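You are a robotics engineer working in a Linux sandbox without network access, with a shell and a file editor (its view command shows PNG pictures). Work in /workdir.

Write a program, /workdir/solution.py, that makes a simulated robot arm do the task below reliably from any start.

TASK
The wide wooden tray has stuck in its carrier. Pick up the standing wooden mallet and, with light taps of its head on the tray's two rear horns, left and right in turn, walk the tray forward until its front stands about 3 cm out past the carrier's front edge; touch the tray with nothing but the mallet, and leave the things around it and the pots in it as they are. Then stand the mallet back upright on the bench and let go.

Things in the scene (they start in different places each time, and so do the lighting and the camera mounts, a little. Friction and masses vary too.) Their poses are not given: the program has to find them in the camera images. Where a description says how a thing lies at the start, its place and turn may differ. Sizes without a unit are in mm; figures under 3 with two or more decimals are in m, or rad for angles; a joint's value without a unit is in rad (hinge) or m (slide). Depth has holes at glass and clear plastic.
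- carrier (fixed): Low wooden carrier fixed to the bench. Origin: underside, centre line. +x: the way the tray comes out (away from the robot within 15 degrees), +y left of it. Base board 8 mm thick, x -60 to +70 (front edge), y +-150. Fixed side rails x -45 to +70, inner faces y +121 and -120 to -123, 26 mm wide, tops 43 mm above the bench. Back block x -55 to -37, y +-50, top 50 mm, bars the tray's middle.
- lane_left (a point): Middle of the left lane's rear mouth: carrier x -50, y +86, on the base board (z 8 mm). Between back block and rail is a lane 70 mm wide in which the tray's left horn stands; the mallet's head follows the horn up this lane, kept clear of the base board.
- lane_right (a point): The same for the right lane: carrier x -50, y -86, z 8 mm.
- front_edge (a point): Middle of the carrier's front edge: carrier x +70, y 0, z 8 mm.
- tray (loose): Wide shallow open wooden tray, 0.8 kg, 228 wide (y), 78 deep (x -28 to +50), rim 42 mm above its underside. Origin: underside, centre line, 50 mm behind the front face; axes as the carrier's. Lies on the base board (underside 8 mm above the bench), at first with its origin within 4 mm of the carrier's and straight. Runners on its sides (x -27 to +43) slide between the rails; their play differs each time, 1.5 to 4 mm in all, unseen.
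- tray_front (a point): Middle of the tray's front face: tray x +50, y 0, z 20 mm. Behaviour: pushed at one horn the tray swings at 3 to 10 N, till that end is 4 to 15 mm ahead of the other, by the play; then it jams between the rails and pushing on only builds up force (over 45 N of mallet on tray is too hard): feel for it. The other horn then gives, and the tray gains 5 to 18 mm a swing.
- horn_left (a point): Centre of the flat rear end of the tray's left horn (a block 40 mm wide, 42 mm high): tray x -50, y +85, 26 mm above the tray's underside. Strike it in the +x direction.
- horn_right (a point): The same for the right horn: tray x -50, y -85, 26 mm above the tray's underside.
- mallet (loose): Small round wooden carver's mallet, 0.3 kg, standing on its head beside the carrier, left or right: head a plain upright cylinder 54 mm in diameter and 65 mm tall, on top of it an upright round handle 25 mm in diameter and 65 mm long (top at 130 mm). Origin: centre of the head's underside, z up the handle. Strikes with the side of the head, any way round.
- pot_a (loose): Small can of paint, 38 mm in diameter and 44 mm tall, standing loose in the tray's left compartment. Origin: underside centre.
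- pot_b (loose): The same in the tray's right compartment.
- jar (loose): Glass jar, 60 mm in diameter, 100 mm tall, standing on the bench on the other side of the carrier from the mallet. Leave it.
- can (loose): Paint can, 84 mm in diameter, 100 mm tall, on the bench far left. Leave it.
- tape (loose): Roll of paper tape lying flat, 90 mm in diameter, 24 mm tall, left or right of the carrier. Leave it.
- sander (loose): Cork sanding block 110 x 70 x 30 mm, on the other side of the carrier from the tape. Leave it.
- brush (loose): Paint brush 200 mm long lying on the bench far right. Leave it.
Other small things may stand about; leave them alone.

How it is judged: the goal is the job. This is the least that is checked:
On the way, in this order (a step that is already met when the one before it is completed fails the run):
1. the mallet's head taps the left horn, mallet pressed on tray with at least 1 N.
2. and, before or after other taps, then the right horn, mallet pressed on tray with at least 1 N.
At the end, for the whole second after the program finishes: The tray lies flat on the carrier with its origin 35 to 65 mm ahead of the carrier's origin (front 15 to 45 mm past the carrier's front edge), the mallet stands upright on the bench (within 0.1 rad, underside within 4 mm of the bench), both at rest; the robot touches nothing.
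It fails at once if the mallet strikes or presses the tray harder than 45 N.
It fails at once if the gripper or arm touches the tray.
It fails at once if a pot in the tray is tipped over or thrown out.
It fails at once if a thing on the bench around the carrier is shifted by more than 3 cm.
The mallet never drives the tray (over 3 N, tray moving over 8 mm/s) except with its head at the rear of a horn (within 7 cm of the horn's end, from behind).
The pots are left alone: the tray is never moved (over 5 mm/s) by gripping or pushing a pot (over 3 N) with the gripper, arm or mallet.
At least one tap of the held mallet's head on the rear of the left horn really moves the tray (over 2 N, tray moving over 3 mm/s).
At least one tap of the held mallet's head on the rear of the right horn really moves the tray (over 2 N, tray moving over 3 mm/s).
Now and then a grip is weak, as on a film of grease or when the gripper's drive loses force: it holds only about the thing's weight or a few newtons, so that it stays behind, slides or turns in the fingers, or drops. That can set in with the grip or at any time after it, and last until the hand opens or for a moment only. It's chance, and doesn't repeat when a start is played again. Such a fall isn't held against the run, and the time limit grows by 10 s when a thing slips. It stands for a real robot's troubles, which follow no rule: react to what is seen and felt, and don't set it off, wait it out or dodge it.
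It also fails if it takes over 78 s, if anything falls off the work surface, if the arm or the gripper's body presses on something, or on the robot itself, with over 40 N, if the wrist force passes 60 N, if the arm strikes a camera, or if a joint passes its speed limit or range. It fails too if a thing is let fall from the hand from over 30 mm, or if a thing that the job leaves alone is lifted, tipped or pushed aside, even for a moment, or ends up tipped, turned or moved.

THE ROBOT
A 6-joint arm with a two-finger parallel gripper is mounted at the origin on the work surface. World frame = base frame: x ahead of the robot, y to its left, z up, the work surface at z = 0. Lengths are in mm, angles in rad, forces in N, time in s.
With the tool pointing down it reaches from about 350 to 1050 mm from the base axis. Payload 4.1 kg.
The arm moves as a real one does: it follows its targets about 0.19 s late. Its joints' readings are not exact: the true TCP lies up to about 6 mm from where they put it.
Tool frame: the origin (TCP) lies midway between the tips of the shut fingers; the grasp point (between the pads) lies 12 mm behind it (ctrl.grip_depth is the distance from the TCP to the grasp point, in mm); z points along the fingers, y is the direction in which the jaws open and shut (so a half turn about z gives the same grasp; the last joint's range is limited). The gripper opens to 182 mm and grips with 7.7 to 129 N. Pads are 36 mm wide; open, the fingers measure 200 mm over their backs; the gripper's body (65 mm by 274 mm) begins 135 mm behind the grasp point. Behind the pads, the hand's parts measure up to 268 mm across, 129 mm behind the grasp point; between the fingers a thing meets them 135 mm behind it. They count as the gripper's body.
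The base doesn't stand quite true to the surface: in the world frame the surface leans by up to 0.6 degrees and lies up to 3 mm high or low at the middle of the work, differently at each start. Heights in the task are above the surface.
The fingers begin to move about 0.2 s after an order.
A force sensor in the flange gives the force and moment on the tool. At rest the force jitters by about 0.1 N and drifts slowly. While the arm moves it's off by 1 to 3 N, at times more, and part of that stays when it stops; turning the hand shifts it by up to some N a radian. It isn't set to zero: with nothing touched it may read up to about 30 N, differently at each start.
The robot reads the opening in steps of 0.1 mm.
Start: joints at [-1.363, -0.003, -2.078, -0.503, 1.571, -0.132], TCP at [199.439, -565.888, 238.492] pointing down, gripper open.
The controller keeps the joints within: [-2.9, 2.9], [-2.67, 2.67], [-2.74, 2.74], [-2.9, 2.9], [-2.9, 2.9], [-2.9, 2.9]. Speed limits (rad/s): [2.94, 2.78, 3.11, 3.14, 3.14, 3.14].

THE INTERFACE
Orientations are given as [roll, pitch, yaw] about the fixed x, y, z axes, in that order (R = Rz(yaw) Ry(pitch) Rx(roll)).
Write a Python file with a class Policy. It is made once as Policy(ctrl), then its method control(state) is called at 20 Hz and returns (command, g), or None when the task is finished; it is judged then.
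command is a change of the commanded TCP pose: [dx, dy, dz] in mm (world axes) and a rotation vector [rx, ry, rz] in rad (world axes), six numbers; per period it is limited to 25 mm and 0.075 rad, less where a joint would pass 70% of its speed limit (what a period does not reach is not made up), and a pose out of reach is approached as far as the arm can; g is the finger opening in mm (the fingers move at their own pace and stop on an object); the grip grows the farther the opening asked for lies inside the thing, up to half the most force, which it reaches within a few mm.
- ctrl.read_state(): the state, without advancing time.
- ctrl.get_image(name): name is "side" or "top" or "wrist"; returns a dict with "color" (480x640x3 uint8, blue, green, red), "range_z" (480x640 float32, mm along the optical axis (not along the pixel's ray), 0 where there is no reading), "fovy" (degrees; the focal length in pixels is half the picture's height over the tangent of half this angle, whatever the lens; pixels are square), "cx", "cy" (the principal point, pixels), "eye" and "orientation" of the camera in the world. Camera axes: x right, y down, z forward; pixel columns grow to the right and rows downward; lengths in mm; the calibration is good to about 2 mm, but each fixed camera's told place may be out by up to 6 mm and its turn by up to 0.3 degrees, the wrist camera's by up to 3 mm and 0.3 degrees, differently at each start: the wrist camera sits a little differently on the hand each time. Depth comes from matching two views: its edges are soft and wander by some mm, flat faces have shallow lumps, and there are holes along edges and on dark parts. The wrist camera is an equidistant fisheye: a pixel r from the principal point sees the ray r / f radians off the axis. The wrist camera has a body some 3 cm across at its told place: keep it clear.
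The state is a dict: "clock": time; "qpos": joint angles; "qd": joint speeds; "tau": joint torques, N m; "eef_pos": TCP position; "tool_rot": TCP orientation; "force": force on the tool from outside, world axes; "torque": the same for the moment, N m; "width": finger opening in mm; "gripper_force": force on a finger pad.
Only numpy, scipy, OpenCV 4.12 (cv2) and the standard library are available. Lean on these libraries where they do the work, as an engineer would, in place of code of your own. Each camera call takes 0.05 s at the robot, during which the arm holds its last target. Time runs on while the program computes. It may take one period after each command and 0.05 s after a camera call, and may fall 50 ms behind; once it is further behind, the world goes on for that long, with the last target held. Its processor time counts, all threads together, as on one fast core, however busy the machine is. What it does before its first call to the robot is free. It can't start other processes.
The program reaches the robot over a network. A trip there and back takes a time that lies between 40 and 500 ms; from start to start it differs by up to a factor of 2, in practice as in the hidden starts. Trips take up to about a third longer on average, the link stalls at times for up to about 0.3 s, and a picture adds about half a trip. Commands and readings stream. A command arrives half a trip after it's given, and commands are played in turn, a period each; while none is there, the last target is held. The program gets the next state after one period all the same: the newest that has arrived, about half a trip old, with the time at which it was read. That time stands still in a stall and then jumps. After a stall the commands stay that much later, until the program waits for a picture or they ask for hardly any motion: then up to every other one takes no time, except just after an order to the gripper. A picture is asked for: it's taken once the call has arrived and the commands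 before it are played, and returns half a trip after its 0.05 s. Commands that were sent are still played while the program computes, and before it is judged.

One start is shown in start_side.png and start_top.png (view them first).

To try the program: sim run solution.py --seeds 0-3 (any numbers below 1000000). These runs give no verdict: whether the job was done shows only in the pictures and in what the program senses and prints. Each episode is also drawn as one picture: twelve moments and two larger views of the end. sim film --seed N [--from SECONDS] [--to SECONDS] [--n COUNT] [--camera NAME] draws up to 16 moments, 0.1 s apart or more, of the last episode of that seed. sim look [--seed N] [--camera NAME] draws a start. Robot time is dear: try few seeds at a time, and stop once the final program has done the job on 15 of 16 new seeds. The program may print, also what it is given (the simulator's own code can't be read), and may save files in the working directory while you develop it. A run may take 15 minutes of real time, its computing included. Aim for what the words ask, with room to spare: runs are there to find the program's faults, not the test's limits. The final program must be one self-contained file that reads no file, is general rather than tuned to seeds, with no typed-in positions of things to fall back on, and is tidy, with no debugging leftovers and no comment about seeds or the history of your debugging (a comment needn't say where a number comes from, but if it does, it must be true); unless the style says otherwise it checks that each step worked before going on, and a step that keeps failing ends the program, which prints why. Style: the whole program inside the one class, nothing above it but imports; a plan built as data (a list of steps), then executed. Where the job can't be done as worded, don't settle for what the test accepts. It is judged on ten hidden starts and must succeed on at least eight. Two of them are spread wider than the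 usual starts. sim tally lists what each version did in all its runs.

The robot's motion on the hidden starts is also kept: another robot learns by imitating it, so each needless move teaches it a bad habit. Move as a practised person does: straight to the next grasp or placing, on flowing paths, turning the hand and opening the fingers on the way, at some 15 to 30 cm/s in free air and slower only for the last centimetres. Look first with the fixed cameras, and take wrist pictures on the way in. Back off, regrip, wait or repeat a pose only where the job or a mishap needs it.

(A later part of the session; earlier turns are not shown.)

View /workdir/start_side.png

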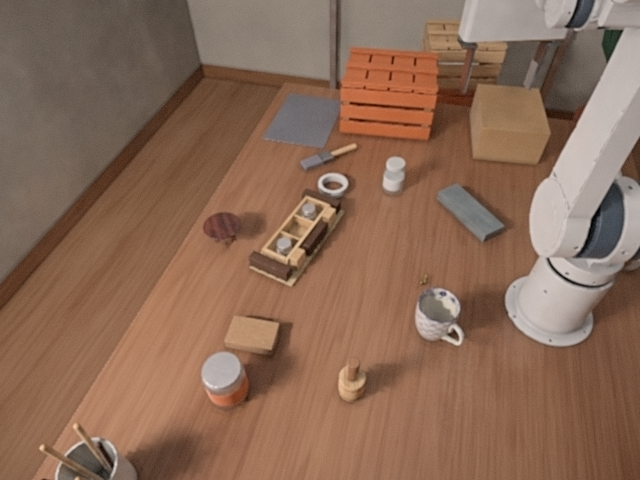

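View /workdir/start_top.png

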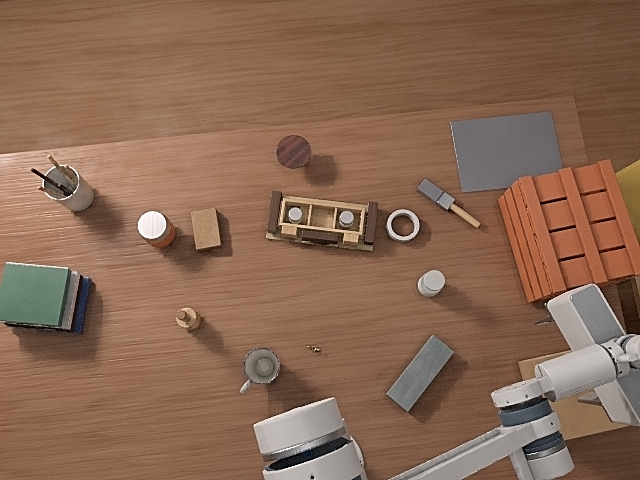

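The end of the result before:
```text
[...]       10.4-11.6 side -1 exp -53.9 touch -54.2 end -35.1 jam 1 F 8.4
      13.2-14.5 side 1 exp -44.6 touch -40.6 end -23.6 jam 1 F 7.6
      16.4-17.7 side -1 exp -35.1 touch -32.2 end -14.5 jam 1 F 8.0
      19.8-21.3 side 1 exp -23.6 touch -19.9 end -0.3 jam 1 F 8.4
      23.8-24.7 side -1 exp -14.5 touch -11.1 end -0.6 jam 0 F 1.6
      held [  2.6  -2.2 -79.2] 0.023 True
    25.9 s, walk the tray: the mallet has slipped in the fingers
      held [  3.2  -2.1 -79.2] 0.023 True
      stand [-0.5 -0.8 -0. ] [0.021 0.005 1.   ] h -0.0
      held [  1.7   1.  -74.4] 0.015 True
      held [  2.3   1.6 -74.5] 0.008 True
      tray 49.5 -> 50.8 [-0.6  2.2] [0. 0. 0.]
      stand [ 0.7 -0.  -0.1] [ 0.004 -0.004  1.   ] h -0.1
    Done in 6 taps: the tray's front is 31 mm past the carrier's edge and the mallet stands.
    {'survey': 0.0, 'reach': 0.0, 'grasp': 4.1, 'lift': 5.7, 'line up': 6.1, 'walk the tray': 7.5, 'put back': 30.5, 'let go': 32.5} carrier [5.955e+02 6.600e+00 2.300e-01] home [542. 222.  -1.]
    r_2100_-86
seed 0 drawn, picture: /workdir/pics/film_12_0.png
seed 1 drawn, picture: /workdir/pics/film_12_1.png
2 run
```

View /workdir/pics/film_12_1.png

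```bash
cd /workdir; cat > an.py <<'E'
import pickle,sys,numpy as np,cv2
def plot(f):
    E=pickle.load(open(f'd/{f}.pkl','rb'));L=E['log']
    t=np.array([l[2]['clock'] for l in L]);p=np.array([l[2]['eef_pos'] for l in L])
    nan=[np.nan]*2
    h=np.array([l[3] if l[3] is not None else nan for l in L]);ld=np.array([l[4] if l[4] is not None else nan for l in L])
    F=np.array([l[2]['force'] for l in L]);F-=F[0]
    v=np.r_[0,np.linalg.norm(np.diff(p,axis=0),axis=1)/np.maximum(np.diff(t),.02)]
    W=1800;img=np.full((1250,W,3),255,'u1')
    def pl(row,y,lo,hi,c,lab,grid=()):
        Y=lambda y:row*180+175-(np.clip(y,lo,hi)-lo)/(hi-lo)*170
        for g in grid: cv2.line(img,(0,int(Y(g))),(W,int(Y(g))),(200,200,200));cv2.putText(img,str(g),(0,int(Y(g))),0,.35,(0,0,0))
        m=np.isfinite(y);cv2.polylines(img,[np.c_[t[m]/t[-1]*W,Y(y[m])].astype('i4')],0,c);cv2.putText(img,lab,(40,row*180+15),0,.5,c)
    for s in range(int(t[-1])+1): cv2.line(img,(int(s/t[-1]*W),0),(int(s/t[-1]*W),1250),(230,230,230));cv2.putText(img,str(s),(int(s/t[-1]*W),1245),0,.35,(0,0,0))
    pl(0,v,0,350,(0,0,0),'speed',(100,200,300));pl(1,h[:,0],-120,-10,(255,0,0),'x',(-104,-77,-50,-27));pl(2,abs(h[:,1]),70,100,(0,120,0),'|y|',(77,86,94))
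    pl(3,-ld[:,0],-2,30,(0,0,255),'push',(0,10,20));pl(4,ld[:,1],-3,3,(0,0,255),'lat',(-2,-1,0,1,2));pl(4,ld[:,0],-3,3,(255,0,0),'');pl(5,F[:,2],-10,10,(0,0,0),'Fz',(-3,0,5));pl(5,np.array([l[2]['gripper_force'] for l in L])/8,-10,10,(0,150,0),'')
    pl(6,p[:,2],60,110,(0,0,0),'z',(74,96))
    cv2.imwrite('pics/plot.png',img)
plot(sys.argv[1])
E
python3 an.py r_2100_-86
```

View /workdir/pics/plot.png

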